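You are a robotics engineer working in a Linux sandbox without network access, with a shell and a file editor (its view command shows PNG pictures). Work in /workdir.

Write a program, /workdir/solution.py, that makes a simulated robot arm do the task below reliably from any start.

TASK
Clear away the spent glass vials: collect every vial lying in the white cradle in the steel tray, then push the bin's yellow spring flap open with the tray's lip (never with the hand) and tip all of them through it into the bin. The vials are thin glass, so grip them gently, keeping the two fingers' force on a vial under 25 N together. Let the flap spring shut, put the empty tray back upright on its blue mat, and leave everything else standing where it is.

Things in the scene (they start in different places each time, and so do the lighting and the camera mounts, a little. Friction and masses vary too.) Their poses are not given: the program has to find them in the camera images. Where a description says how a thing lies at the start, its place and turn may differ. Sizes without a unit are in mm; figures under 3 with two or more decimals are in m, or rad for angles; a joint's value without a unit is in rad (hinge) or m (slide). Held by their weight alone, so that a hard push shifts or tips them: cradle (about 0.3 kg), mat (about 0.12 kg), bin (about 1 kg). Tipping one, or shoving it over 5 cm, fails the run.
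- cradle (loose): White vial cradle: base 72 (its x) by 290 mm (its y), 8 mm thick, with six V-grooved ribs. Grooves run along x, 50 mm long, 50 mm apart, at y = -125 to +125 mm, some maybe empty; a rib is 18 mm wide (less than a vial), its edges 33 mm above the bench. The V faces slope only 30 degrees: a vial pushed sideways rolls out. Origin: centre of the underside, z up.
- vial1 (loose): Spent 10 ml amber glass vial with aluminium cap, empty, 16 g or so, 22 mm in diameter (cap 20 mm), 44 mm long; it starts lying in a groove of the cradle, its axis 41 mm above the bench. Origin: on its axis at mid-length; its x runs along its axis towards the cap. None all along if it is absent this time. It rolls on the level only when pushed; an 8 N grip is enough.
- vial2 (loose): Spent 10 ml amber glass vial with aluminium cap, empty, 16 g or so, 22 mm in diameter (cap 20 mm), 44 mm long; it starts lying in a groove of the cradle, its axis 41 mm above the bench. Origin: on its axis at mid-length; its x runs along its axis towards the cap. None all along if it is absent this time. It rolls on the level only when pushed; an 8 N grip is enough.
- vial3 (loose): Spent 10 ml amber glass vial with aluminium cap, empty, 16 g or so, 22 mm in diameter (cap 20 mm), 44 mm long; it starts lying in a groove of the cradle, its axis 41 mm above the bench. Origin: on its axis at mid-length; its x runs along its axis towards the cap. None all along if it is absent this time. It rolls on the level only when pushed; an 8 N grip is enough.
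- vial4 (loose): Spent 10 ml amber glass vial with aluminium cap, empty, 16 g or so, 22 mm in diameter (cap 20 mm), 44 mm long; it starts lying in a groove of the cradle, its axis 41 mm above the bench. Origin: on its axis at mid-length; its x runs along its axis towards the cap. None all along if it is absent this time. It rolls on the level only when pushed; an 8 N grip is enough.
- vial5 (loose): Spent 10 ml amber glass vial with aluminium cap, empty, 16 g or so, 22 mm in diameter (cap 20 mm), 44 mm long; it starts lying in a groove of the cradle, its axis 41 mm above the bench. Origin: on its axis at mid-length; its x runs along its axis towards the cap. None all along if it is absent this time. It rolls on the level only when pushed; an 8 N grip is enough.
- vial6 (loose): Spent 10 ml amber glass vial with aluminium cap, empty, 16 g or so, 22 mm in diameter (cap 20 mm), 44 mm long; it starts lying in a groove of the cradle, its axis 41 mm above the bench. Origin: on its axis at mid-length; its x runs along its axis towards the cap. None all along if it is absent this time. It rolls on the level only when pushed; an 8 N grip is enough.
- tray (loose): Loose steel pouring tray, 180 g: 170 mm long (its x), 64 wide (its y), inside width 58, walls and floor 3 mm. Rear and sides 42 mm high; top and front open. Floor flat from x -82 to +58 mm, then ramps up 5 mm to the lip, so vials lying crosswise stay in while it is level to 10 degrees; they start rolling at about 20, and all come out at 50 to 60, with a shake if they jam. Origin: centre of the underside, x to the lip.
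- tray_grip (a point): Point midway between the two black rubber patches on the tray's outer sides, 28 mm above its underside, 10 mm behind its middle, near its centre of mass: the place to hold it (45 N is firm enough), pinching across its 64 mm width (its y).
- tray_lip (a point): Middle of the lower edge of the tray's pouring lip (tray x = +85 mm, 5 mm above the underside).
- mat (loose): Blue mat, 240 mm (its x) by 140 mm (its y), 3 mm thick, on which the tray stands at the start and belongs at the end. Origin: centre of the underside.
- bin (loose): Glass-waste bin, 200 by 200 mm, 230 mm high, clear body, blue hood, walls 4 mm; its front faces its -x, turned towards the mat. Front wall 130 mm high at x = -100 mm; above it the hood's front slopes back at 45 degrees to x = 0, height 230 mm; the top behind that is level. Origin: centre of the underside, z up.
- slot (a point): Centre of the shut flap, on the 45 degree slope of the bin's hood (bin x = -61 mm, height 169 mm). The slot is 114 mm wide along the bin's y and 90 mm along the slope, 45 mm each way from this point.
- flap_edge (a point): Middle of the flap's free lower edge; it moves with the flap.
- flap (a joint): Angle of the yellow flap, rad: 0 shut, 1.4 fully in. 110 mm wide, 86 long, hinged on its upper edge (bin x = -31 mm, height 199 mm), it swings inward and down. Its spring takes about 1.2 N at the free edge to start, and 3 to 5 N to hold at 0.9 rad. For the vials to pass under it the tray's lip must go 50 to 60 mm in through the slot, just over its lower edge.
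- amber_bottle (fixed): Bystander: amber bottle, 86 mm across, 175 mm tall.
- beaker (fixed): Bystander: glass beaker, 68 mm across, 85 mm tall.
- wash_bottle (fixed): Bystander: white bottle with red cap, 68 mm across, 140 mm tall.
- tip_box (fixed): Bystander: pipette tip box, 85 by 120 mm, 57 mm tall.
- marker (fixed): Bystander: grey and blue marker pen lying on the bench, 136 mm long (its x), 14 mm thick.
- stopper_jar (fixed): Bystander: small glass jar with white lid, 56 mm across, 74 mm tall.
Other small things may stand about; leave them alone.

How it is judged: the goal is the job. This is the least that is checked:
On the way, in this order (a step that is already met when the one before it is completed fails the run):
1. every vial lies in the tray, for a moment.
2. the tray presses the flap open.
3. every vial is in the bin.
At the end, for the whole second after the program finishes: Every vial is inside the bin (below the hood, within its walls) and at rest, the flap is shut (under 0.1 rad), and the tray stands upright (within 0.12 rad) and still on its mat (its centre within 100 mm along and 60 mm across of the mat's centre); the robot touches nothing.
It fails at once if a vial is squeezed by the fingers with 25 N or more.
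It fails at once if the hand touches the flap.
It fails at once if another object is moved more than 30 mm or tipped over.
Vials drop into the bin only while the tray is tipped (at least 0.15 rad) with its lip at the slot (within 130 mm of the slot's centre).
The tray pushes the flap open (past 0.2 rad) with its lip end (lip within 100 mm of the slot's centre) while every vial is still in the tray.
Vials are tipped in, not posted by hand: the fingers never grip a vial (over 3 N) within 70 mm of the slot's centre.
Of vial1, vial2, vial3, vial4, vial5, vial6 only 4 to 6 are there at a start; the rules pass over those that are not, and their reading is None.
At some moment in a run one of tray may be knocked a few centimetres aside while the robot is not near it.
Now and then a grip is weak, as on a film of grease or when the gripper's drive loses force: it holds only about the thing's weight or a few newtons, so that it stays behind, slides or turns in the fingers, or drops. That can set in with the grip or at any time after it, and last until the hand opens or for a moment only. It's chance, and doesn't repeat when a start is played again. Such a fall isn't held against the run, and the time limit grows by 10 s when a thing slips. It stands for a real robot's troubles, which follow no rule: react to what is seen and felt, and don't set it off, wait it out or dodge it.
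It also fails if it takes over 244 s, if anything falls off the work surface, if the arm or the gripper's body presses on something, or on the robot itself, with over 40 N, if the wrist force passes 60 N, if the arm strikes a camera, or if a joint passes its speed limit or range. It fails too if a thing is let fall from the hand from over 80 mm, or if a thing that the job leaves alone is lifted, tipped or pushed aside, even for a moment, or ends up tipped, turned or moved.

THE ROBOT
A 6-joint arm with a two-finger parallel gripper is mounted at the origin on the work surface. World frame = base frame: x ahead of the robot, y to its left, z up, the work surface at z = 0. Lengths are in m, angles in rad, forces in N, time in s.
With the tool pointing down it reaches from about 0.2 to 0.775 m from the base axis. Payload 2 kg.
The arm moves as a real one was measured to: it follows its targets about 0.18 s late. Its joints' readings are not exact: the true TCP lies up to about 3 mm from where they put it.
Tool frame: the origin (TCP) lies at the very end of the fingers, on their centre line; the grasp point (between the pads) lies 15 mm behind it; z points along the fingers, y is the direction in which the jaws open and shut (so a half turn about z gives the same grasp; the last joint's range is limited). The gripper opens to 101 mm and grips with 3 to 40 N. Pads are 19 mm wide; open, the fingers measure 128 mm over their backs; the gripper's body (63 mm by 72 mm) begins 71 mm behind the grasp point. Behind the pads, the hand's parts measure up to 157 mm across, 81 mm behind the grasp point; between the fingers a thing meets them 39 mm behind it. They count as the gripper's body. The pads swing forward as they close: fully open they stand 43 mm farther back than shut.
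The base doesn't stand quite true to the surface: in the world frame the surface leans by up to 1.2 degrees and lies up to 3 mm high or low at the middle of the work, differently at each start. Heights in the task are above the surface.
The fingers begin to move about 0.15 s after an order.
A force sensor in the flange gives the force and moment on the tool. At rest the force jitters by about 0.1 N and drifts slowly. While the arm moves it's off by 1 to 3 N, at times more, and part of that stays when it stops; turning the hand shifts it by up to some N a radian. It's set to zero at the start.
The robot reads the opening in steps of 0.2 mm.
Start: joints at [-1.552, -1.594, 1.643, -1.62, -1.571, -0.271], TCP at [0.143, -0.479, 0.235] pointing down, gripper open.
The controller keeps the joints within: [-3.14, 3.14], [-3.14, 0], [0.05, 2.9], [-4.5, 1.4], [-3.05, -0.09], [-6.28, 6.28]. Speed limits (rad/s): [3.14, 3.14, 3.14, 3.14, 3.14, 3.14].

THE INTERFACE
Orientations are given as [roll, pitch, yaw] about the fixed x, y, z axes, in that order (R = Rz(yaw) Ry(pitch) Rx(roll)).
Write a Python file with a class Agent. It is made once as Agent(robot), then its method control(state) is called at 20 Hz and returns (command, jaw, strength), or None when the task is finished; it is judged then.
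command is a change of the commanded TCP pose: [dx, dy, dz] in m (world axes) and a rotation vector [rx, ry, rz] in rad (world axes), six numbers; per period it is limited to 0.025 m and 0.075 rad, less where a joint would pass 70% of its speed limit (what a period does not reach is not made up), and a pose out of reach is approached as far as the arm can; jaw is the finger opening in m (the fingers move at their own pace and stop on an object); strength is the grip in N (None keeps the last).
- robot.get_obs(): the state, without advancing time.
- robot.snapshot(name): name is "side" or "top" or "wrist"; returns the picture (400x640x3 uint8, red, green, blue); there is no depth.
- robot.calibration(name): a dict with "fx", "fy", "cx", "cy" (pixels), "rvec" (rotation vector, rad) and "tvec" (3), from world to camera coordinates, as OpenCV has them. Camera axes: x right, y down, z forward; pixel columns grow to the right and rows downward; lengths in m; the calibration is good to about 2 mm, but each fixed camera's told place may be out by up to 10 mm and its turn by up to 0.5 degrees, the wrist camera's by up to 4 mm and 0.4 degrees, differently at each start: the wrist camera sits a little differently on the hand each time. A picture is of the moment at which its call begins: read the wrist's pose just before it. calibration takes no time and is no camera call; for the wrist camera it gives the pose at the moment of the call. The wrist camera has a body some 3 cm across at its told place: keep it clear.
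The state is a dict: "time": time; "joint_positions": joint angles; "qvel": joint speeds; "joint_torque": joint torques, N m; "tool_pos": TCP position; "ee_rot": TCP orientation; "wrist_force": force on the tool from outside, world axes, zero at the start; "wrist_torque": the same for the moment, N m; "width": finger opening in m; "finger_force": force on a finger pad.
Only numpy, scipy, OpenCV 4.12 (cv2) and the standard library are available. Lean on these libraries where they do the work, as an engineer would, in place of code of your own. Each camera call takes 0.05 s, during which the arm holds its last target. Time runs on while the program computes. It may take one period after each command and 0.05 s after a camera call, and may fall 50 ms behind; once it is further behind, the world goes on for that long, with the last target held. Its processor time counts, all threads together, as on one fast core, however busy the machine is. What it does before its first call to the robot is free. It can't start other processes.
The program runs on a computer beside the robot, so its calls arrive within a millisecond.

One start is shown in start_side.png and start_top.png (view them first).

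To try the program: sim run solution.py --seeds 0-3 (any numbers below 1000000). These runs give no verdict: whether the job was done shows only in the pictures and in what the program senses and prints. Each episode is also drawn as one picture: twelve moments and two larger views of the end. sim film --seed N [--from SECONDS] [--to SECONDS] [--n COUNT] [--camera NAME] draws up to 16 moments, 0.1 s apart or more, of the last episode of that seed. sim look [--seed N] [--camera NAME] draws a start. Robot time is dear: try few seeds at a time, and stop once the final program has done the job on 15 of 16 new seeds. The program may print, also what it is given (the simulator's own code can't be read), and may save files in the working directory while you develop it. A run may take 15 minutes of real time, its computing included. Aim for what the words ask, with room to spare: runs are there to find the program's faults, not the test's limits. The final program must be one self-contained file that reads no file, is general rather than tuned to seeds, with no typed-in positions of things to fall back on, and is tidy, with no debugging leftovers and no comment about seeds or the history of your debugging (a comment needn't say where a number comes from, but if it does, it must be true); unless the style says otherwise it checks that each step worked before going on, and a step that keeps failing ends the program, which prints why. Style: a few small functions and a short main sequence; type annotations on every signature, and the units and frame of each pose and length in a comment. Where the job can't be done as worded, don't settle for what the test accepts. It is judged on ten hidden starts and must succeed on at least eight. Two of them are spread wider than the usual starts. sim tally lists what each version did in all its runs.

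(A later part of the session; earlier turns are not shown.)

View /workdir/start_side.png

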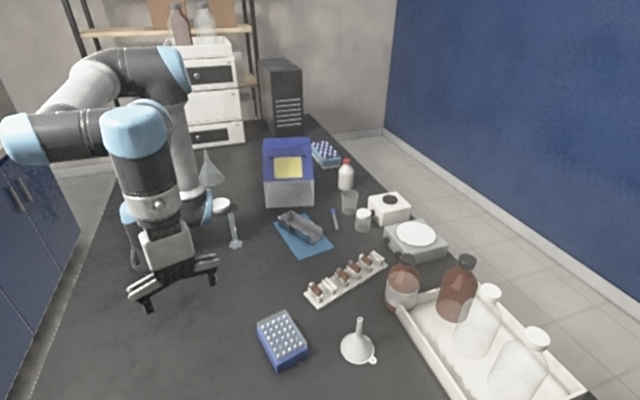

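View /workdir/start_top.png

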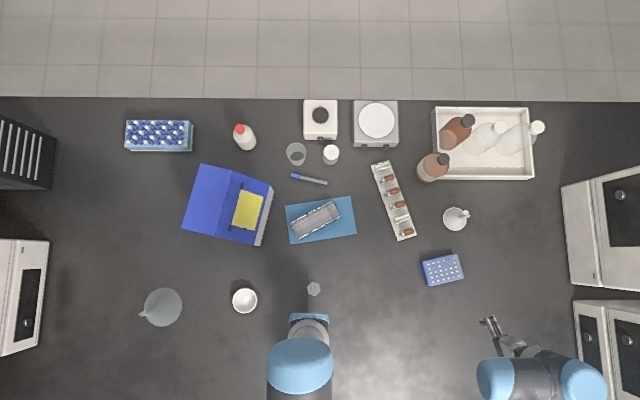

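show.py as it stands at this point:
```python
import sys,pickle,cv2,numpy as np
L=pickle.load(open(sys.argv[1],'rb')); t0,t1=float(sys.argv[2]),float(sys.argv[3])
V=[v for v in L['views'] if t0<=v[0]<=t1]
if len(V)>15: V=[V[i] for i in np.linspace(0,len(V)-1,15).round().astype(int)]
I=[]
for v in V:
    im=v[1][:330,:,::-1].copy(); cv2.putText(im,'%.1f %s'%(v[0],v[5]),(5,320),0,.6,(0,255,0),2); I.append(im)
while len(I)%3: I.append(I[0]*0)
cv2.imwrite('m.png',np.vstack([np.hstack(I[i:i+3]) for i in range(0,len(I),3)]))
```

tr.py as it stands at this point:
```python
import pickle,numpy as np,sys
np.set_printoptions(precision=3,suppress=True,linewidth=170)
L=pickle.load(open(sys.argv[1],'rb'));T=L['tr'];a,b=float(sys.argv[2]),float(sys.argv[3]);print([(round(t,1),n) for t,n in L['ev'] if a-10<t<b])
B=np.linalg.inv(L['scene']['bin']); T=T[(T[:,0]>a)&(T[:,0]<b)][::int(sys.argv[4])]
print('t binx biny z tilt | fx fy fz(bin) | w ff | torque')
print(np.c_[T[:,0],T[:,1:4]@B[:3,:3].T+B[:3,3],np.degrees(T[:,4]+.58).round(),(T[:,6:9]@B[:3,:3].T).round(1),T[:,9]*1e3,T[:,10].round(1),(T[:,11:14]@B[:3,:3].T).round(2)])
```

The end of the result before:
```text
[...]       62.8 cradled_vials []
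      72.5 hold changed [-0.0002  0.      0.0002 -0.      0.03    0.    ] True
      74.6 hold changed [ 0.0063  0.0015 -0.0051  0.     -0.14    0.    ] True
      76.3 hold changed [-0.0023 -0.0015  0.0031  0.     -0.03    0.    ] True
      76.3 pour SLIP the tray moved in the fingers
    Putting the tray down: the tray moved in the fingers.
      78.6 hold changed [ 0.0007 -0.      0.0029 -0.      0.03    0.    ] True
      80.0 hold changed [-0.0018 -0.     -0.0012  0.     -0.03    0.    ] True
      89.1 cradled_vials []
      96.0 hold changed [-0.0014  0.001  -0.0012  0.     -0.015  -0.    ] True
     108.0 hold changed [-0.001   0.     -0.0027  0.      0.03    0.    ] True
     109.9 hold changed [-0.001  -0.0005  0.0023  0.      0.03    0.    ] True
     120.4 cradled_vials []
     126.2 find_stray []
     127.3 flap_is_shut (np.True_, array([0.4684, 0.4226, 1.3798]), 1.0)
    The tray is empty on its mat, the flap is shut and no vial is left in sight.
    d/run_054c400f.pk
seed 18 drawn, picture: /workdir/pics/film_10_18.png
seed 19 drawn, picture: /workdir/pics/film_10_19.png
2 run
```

```bash
cd /workdir; python3 tr.py d/run_053a88f7.pk 90.8 93 2; python3 tr.py d/run_054c400f.pk 71 77 2; python3 show.py d/run_054c400f.pk 69 81; cp m.png m2.png; sim film --seed 18 --from 89 --to 93 --n 4 --camera wrist; sim film --seed 18 --from 92.5 --to 94.5 --n 4 --camera side
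```

View /workdir/m2.png

View /workdir/pics/film_10_18.png

```text
[(83.9, 'look_at_tray'), (87.0, 'look_at_tray'), (89.0, 'take_tray')]
t binx biny z tilt | fx fy fz(bin) | w ff | torque
[[90.817 -0.315 -0.221  0.108 -1.    -0.3   -5.8   -0.1   83.98   0.    -0.44   0.84   0.11 ]
 [90.917 -0.313 -0.225  0.102 -2.     0.5   -6.2    0.8   83.98   0.    -0.57   0.74   0.06 ]
 [91.017 -0.313 -0.226  0.084 -3.     0.3   -5.8    0.4   83.98   0.    -0.61   0.89   0.12 ]
 [91.117 -0.313 -0.226  0.065 -3.     0.5   -6.5   -1.1   83.98   0.    -0.64   0.95   0.14 ]
 [91.217 -0.313 -0.226  0.053 -3.    -0.1   -5.2   -1.5   83.98   0.    -0.62   0.94   0.11 ]
 [91.317 -0.313 -0.226  0.047 -3.    -0.1   -5.7   -0.7   83.98   0.    -0.61   0.93   0.15 ]
 [91.417 -0.313 -0.226  0.045 -3.     1.    -5.5   -0.1   83.98   0.    -0.59   0.9    0.12 ]
 [91.517 -0.313 -0.226  0.044 -3.     0.9   -5.5    1.1   83.98   0.    -0.56   0.88   0.13 ]
 [91.617 -0.313 -0.226  0.043 -3.     1.2   -5.9    0.1   83.98   0.    -0.58   0.86   0.13 ]
 [91.717 -0.313 -0.226  0.04  -3.     0.9   -5.5    0.1   83.98   0.    -0.57   0.88   0.13 ]
 [91.817 -0.313 -0.226  0.037 -3.     0.5   -4.8   -0.    83.98   0.    -0.58   0.88   0.11 ]
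 [91.917 -0.313 -0.226  0.034 -3.     0.    -5.1   -0.6   83.98   0.    -0.58   0.87   0.12 ]
 [92.017 -0.313 -0.226  0.031 -3.     0.4   -6.     0.1   83.98   0.    -0.58   0.89   0.14 ]
 [92.117 -0.313 -0.226  0.028 -3.     0.7   -5.5    0.3   83.98   0.    -0.58   0.89   0.13 ]
 [92.217 -0.313 -0.226  0.025 -3.     0.3   -5.1   -0.1   83.98   0.    -0.57   0.89   0.13 ]
 [92.317 -0.313 -0.226  0.022 -3.     0.3   -5.6   -1.2   83.98   0.    -0.6    0.86   0.13 ]
 [92.417 -0.312 -0.226  0.02  -3.     6.    -0.5    4.5   83.98   0.     0.59  -0.94   0.76 ]
 [92.517 -0.312 -0.226  0.017 -3.     8.3    0.8    1.6   83.98   0.     0.79  -0.87   0.74 ]
 [92.617 -0.312 -0.225  0.016 -3.     5.     0.9   -2.6   83.98   0.     0.61   0.25   0.89 ]
 [92.717 -0.312 -0.225  0.017 -3.     5.5    2.2   -3.    83.98   0.     0.8    0.2    0.99 ]
 [92.817 -0.312 -0.225  0.018 -3.     5.7    2.3   -3.    83.98   0.     0.81   0.18   1.   ]
 [92.917 -0.312 -0.225  0.018 -3.     5.7    1.9   -3.1   83.98   0.     0.78   0.17   0.97 ]]
[(62.8, 'look_at_tray'), (64.7, 'take_tray'), (69.8, 'open_flap'), (74.6, 'pour'), (76.3, 'back_out')]
t binx biny z tilt | fx fy fz(bin) | w ff | torque
[[71.008 -0.241 -0.118  0.104 -4.    -2.7    1.    -4.2   63.46  45.5   -0.3    1.41  -0.01 ]
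 [71.108 -0.241 -0.118  0.118 -4.    -1.7    0.7   -4.2   63.46  45.5   -0.29   1.41  -0.02 ]
 [71.208 -0.241 -0.118  0.131 -4.    -1.7    1.3   -2.8   63.46  45.5   -0.28   1.37  -0.03 ]
 [71.308 -0.241 -0.118  0.142 -4.    -1.7    0.6   -2.8   63.46  45.5   -0.28   1.35  -0.01 ]
 [71.458 -0.24  -0.118  0.15  -4.    -1.9    0.3   -2.9   63.46  45.5   -0.33   1.37  -0.06 ]
 [71.558 -0.24  -0.115  0.152 -4.    -1.3   -0.2   -3.9   63.46  45.5   -0.4    1.39  -0.1  ]
 [71.658 -0.239 -0.107  0.152 -4.    -2.6    0.3   -3.9   63.46  45.5   -0.41   1.43  -0.11 ]
 [71.758 -0.237 -0.094  0.153 -4.    -1.9   -0.6   -3.7   63.46  45.5   -0.33   1.45  -0.07 ]
 [71.858 -0.234 -0.077  0.153 -5.    -2.5   -0.9   -4.2   63.46  45.5   -0.24   1.45  -0.03 ]
 [71.958 -0.231 -0.058  0.153 -5.    -2.8   -0.1   -3.6   63.46  45.5   -0.17   1.5   -0.02 ]
 [72.058 -0.228 -0.039  0.153 -6.    -1.2    1.1   -3.7   63.46  45.5   -0.05   1.49   0.02 ]
 [72.158 -0.225 -0.022  0.153 -6.    -2.3    1.8   -3.9   63.46  45.5    0.05   1.5    0.07 ]
 [72.258 -0.223 -0.01   0.153 -7.    -2.3    0.7   -2.8   63.46  45.5    0.1    1.52   0.1  ]
 [72.358 -0.222 -0.004  0.152 -7.    -2.3    0.7   -3.4   63.46  45.5    0.07   1.53   0.06 ]
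 [72.458 -0.222 -0.002  0.152 -7.    -1.8    0.8   -3.8   63.46  45.5    0.     1.53   0.01 ]
 [72.608 -0.222 -0.001  0.152 -7.    -1.9    0.5   -4.    63.46  45.5   -0.01   1.54  -0.01 ]
 [72.708 -0.221 -0.     0.152 -7.    -2.     0.6   -4.2   63.46  45.5   -0.01   1.56  -0.01 ]
 [72.808 -0.22  -0.     0.152 -7.    -2.5    0.7   -4.4   63.46  45.5   -0.01   1.56  -0.01 ]
 [72.908 -0.217 -0.     0.151 -7.    -2.     1.2   -3.7   63.46  45.5   -0.01   1.57  -0.02 ]
 [73.008 -0.212 -0.     0.15  -7.    -2.1    1.6   -3.3   63.46  45.5   -0.01   1.56  -0.03 ]
 [73.108 -0.207 -0.     0.149 -7.    -1.9    0.6   -4.    63.46  45.5   -0.01   1.55  -0.02 ]
 [73.208 -0.201 -0.     0.149 -7.    -3.     0.6   -4.2   63.46  45.5   -0.01   1.56  -0.01 ]
 [73.308 -0.196 -0.     0.148 -7.    -2.5    1.    -3.9   63.46  45.5   -0.01   1.55  -0.01 ]
 [73.408 -0.19  -0.     0.147 -7.    -2.7    1.7   -4.3   63.46  45.5   -0.01   1.57  -0.02 ]
 [73.508 -0.184 -0.     0.146 -7.    -1.6    0.8   -3.7   63.46  45.5   -0.     1.58  -0.01 ]
 [73.608 -0.178 -0.     0.146 -7.    -1.7    0.9   -4.1   63.46  45.5   -0.01   1.54  -0.02 ]
 [73.708 -0.173 -0.     0.147 -7.    -2.9    1.    -3.6   63.46  45.5   -0.01   1.5   -0.02 ]
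 [73.858 -0.169 -0.     0.147 -7.    -1.5    0.8   -2.7   63.46  45.5    0.     1.51  -0.01 ]
 [73.958 -0.167 -0.     0.147 -7.    -2.5    0.6   -3.9   63.46  45.5   -0.     1.54  -0.01 ]
 [74.058 -0.165 -0.     0.147 -6.    -2.2    1.2   -3.6   63.46  45.5   -0.     1.56  -0.03 ]
 [74.158 -0.162 -0.     0.148 -6.    -3.2    0.7   -3.3   63.46  45.2   -0.02   1.6   -0.03 ]
 [74.258 -0.158 -0.     0.148 -6.    -3.4    1.3   -3.5   63.46  44.4   -0.01   1.58  -0.03 ]
 [74.358 -0.153 -0.     0.148 -6.    -3.5    1.2   -2.5   63.27  44.8   -0.01   1.67  -0.05 ]
 [74.458 -0.147 -0.001  0.148 -6.    -3.9    1.6   -3.3   63.27  44.8   -0.02   1.71  -0.06 ]
 [74.558 -0.143 -0.     0.148 -6.    -4.2    1.1   -3.1   63.27  44.8   -0.03   1.77  -0.05 ]
 [75.025 -0.137 -0.     0.149 -5.    -4.6    1.2   -2.8   63.27  44.8    0.02   1.96  -0.02 ]
 [75.125 -0.137 -0.     0.149 -5.    -4.8    1.    -2.9   63.27  44.8    0.04   1.86   0.01 ]
 [75.225 -0.137 -0.     0.149 -5.    -4.2    1.6   -2.    63.27  44.9    0.05   1.5    0.03 ]
 [75.325 -0.137 -0.001  0.15  -3.    -4.3    1.    -1.8   63.27  44.9    0.     1.46  -0.01 ]
 [75.425 -0.138 -0.001  0.152 -1.    -4.1    1.3   -2.3   63.27  44.9   -0.     1.4   -0.02 ]
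 [75.525 -0.139 -0.001  0.154  1.    -3.2    1.2   -2.3   63.27  44.9    0.     1.34  -0.03 ]
 [75.625 -0.14  -0.001  0.156  4.    -3.3    1.    -2.7   63.27  45.    -0.01   1.27  -0.02 ]
 [75.725 -0.141 -0.001  0.158  6.    -2.9    1.7   -1.8   63.27  45.     0.     1.22  -0.03 ]
 [75.825 -0.142 -0.002  0.16   9.    -3.6    1.    -1.4   63.27  45.    -0.01   1.15  -0.01 ]
 [75.925 -0.143 -0.002  0.162 11.    -4.6    1.6   -2.3   63.27  45.    -0.01   1.09  -0.03 ]
 [76.025 -0.143 -0.002  0.164 14.    -3.3    1.6   -1.9   63.27  45.    -0.01   1.02  -0.04 ]
 [76.125 -0.143 -0.002  0.166 16.    -3.5    0.8   -1.5   63.27  45.    -0.01   0.94  -0.02 ]
 [76.225 -0.143 -0.002  0.169 19.    -3.3    1.3   -1.8   63.27  44.9   -0.01   0.86  -0.03 ]
 [76.325 -0.143 -0.002  0.171 21.    -3.5    0.9   -1.    63.27  44.9    0.01   0.78  -0.01 ]
 [76.475 -0.143 -0.002  0.173 22.    -3.     1.3   -2.    63.27  44.8   -0.04   0.74  -0.05 ]
 [76.575 -0.143 -0.002  0.172 22.    -3.2    0.6   -1.8   63.27  44.9   -0.12   0.77  -0.06 ]
 [76.675 -0.142 -0.001  0.17  22.    -3.2    1.    -1.9   63.27  44.9   -0.18   0.84  -0.1  ]
 [76.775 -0.142 -0.001  0.167 20.    -4.    -0.1   -2.6   63.27  44.9   -0.12   1.1   -0.08 ]
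 [76.875 -0.142 -0.     0.164 17.    -3.8    0.9   -3.    63.27  44.9   -0.05   1.27  -0.07 ]
 [76.975 -0.141 -0.     0.161 14.    -3.5    1.9   -2.7   63.27  44.9   -0.04   1.41  -0.08 ]]
picture: /workdir/pics/part_3_18.png
picture: /workdir/pics/part_4_18.png
```

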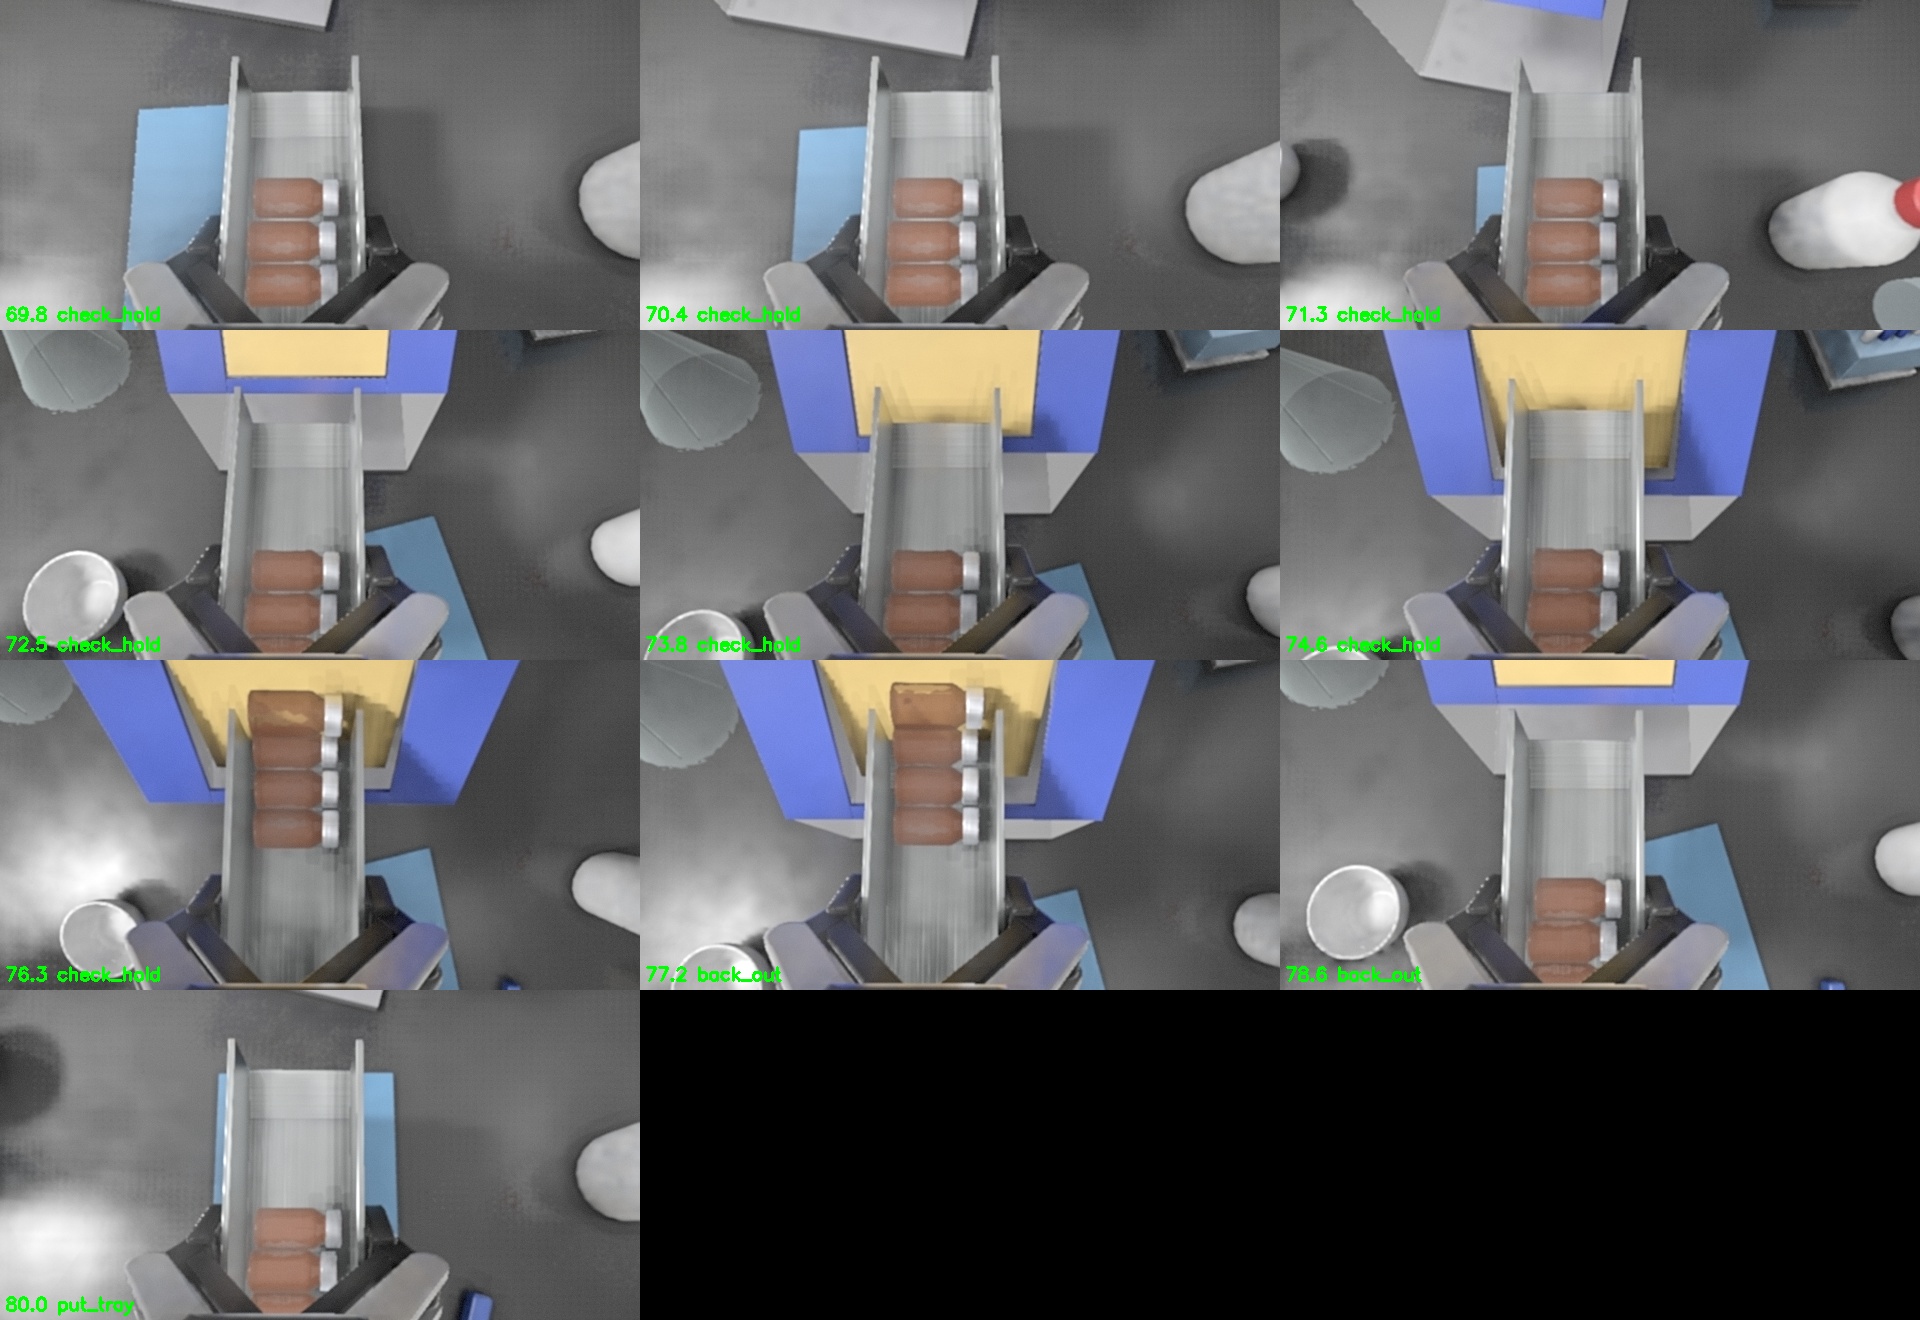

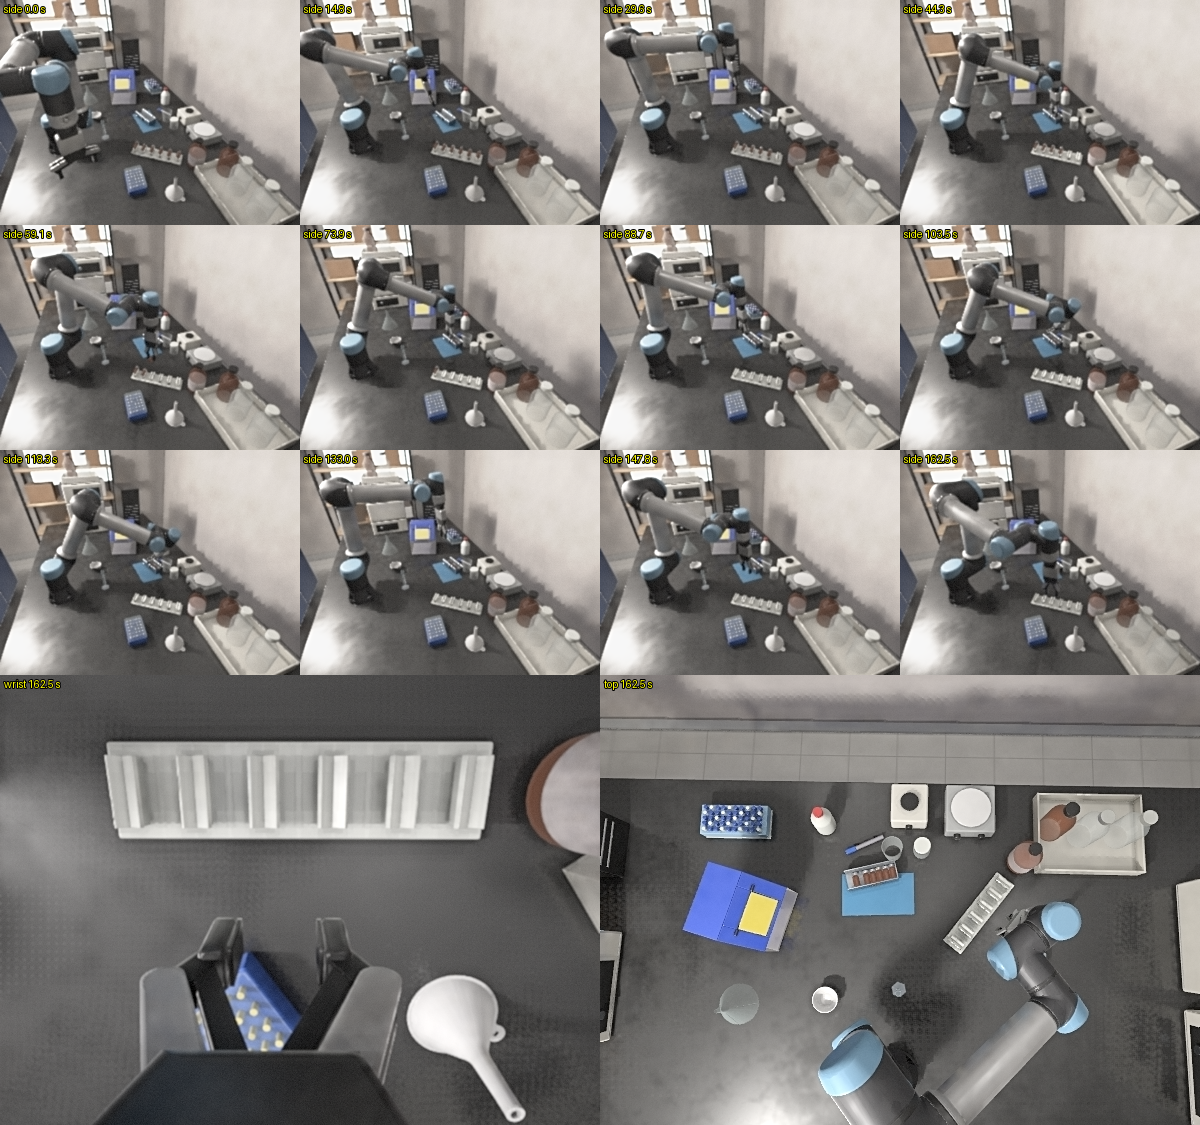

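```bash
cd /workdir; OMP_NUM_THREADS=1 python3 t5.py | grep -v '^  [fh]\|flap off'; python3 tr.py d/run_052f3357.pk 110 123 3
```

```text
d/run_052f3357.pk
    106s -4deg 0.9 | 107s -3deg 0.5 | 108s 15deg 0.3 | 109s 35deg 0.0 | 114s 35deg 8.3 | 120s 34deg 9.3 | 126s 34deg 9.3 | 127s 16deg 9.5 | 128s -1deg 9.7
d/run_053a88f7.pk
    
d/run_054c400f.pk
    74s -6deg 0.4 | 75s -5deg 0.2 | 76s 21deg -0.1 | 77s 8deg -0.0 | 100s -3deg 0.4 | 101s -2deg 0.2 | 102s 16deg -0.1 | 103s 36deg 0.2 | 108s 36deg 4.6 | 109s 18deg 4.4 | 110s -1deg 4.5
[(106.7, 'pour')]
t binx biny z tilt | fx fy fz(bin) | w ff | torque
[[110.025  -0.122  -0.001 ...  -0.04    0.81    0.24 ]
 [110.175  -0.118  -0.001 ...  -0.06    0.6     0.25 ]
 [110.325  -0.113  -0.001 ...  -0.07    0.27    0.22 ]
 ...
 [122.675  -0.093  -0.    ...  -0.08   -0.24    0.19 ]
 [122.825  -0.095  -0.    ...  -0.05    0.11    0.26 ]
 [122.975  -0.096  -0.001 ...  -0.07    0.24    0.28 ]]
```

```bash
cd /workdir; python3 show.py d/run_052f3357.pk 107 131; sed -i 's/linewidth=170/linewidth=170,threshold=99999/' tr.py;  python3 tr.py d/run_052f3357.pk 109 114.5 2; sim film --seed 5 --from 109.5 --to 126 --n 16 --camera wrist
```

View /workdir/m.png

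View /workdir/pics/part_5_5.png

```text
[(106.7, 'pour')]
t binx biny z tilt | fx fy fz(bin) | w ff | torque
[[109.275  -0.134  -0.      0.189  35.     -9.9    -3.3    -0.3    63.46   45.1    -0.05    1.17    0.4  ]
 [109.375  -0.134  -0.      0.189  36.     -9.9    -2.8    -0.3    63.46   45.1    -0.04    1.23    0.39 ]
 [109.475  -0.133  -0.      0.189  36.    -10.5    -2.8    -0.4    63.46   45.1    -0.02    1.2     0.39 ]
 [109.575  -0.132  -0.001   0.19   38.    -10.4    -2.6    -0.7    63.46   45.1    -0.06    1.21    0.39 ]
 [109.675  -0.13   -0.001   0.192  40.     -9.3    -2.4    -0.4    63.46   45.1    -0.04    1.11    0.33 ]
 [109.775  -0.128  -0.001   0.193  42.     -9.2    -2.7    -0.1    63.46   45.     -0.06    1.07    0.33 ]
 [109.875  -0.126  -0.001   0.195  45.     -9.2    -3.6    -1.2    63.46   45.     -0.13    1.01    0.36 ]
 [109.975  -0.123  -0.001   0.196  47.     -8.1    -2.9    -0.     63.46   45.     -0.02    0.9     0.26 ]
 [110.075  -0.121  -0.001   0.197  50.     -8.4    -3.5     0.1    63.46   45.     -0.08    0.8     0.29 ]
 [110.175  -0.118  -0.001   0.198  52.     -7.9    -2.9    -0.6    63.46   44.9    -0.06    0.6     0.25 ]
 [110.275  -0.115  -0.001   0.199  55.     -7.4    -2.8     0.3    63.46   44.9    -0.05    0.46    0.27 ]
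 [110.375  -0.112  -0.001   0.198  56.     -6.5    -2.8    -0.4    63.46   44.9    -0.11    0.26    0.26 ]
 [110.475  -0.109  -0.001   0.194  57.     -6.6    -2.3     0.6    63.46   44.9    -0.02    0.27    0.19 ]
 [110.575  -0.106  -0.001   0.19   57.     -6.7    -2.4    -0.6    63.46   45.     -0.07    0.25    0.23 ]
 [110.675  -0.104  -0.001   0.185  57.     -7.4    -2.6    -1.8    63.27   45.5    -0.12    0.31    0.25 ]
 [110.775  -0.101  -0.001   0.18   58.     -6.2    -3.1     0.1    63.27   48.     -0.03    0.29    0.22 ]
 [110.875  -0.098  -0.001   0.175  58.     -5.8    -3.2     1.4    63.27   48.1    -0.04    0.14    0.24 ]
 [110.975  -0.096  -0.      0.17   58.     -4.6    -2.1     0.3    63.27   48.1    -0.01   -0.15    0.18 ]
 [111.075  -0.094  -0.      0.167  58.     -5.1    -3.1    -0.2    63.27   48.     -0.06   -0.22    0.2  ]
 [111.175  -0.093  -0.      0.165  58.     -4.7    -2.7    -0.3    63.27   48.1     0.     -0.45    0.15 ]
 [111.275  -0.093  -0.      0.165  58.     -4.5    -3.2     0.4    63.27   48.      0.01   -0.34    0.15 ]
 [111.375  -0.093  -0.      0.165  57.     -3.8    -3.3    -0.1    63.27   48.     -0.07   -0.5     0.2  ]
 [111.475  -0.092  -0.      0.165  57.     -3.7    -3.4    -0.2    63.27   48.     -0.1    -0.66    0.21 ]
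 [111.575  -0.092  -0.      0.165  57.     -3.9    -3.4    -0.1    63.27   48.1    -0.09   -0.62    0.21 ]
 [111.675  -0.093  -0.      0.165  57.     -3.     -3.6    -2.3    63.27   48.     -0.11   -1.15    0.19 ]
 [111.775  -0.094  -0.      0.167  57.     -1.5    -2.5    -1.6    63.27   47.9     0.02   -1.3     0.08 ]
 [111.875  -0.096  -0.      0.171  57.     -2.     -3.3    -1.5    63.27   48.     -0.08   -1.05    0.22 ]
 [111.975  -0.097  -0.      0.174  57.     -2.9    -2.6    -0.3    63.27   48.     -0.03   -0.82    0.21 ]
 [112.075  -0.097  -0.      0.175  57.     -4.5    -1.9     2.4    63.27   48.2     0.04   -0.33    0.2  ]
 [112.175  -0.096  -0.001   0.172  57.     -4.8    -3.2     2.3    63.27   48.2    -0.03   -0.32    0.27 ]
 [112.275  -0.094  -0.001   0.169  57.     -4.2    -2.1     1.7    63.27   48.2    -0.01   -0.37    0.21 ]
 [112.375  -0.093  -0.      0.166  57.     -2.8    -2.      0.7    63.27   48.1    -0.     -0.61    0.13 ]
 [112.475  -0.093  -0.      0.165  57.     -3.1    -2.8     0.4    63.27   48.1    -0.03   -0.53    0.16 ]
 [112.575  -0.093  -0.      0.165  57.     -3.3    -3.3     0.9    63.27   48.1    -0.03   -0.47    0.17 ]
 [112.675  -0.093  -0.      0.165  57.     -2.6    -3.9    -2.1    63.27   48.     -0.2    -1.03    0.23 ]
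 [112.775  -0.094  -0.      0.166  57.     -2.4    -3.1    -2.1    63.27   48.     -0.05   -1.21    0.16 ]
 [112.875  -0.095  -0.      0.17   57.     -2.2    -2.4    -1.     63.27   47.8    -0.02   -1.11    0.18 ]
 [112.975  -0.098  -0.      0.176  57.     -1.3    -3.2     0.1    63.27   47.9    -0.04   -1.19    0.22 ]
 [113.075  -0.102  -0.      0.183  57.     -0.3    -2.4    -0.2    63.27   47.9    -0.01   -1.41    0.14 ]
 [113.175  -0.106  -0.      0.19   57.     -2.1    -2.7    -1.     63.27   48.2    -0.03   -1.13    0.19 ]
 [113.275  -0.109  -0.001   0.195  57.     -1.     -2.3     0.3    63.27   48.1    -0.03   -1.14    0.18 ]
 [113.375  -0.113  -0.001   0.197  55.     -2.7    -3.1    -0.1    63.27   48.1    -0.06   -1.03    0.26 ]
 [113.475  -0.117  -0.001   0.197  52.     -3.2    -3.8     0.3    63.27   48.1    -0.1    -0.85    0.28 ]
 [113.575  -0.121  -0.001   0.197  49.     -4.3    -2.9     1.3    63.27   48.1    -0.02   -0.4     0.25 ]
 [113.675  -0.124  -0.001   0.195  45.     -5.4    -3.      1.5    63.27   48.1    -0.1    -0.06    0.3  ]
 [113.775  -0.128  -0.001   0.193  42.     -6.5    -3.6     1.2    63.27   48.1    -0.15    0.24    0.3  ]
 [113.875  -0.131  -0.001   0.191  39.     -7.3    -3.3     0.9    63.27   48.1    -0.11    0.54    0.3  ]
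 [113.975  -0.133  -0.001   0.189  36.     -8.7    -2.7    -0.3    63.27   48.1    -0.13    0.82    0.33 ]
 [114.075  -0.135  -0.001   0.188  35.     -8.7    -2.7    -0.4    63.27   48.1    -0.12    0.94    0.31 ]
 [114.175  -0.135  -0.001   0.188  34.     -9.     -2.8    -0.4    63.27   48.1    -0.16    1.05    0.35 ]
 [114.375  -0.135  -0.001   0.187  34.     -9.4    -3.2    -0.3    63.27   48.1    -0.25    1.1     0.34 ]
 [114.475  -0.135  -0.001   0.188  34.     -9.5    -3.4     0.2    63.27   48.     -0.11    1.08    0.37 ]]
picture: /workdir/pics/part_5_5.png
```

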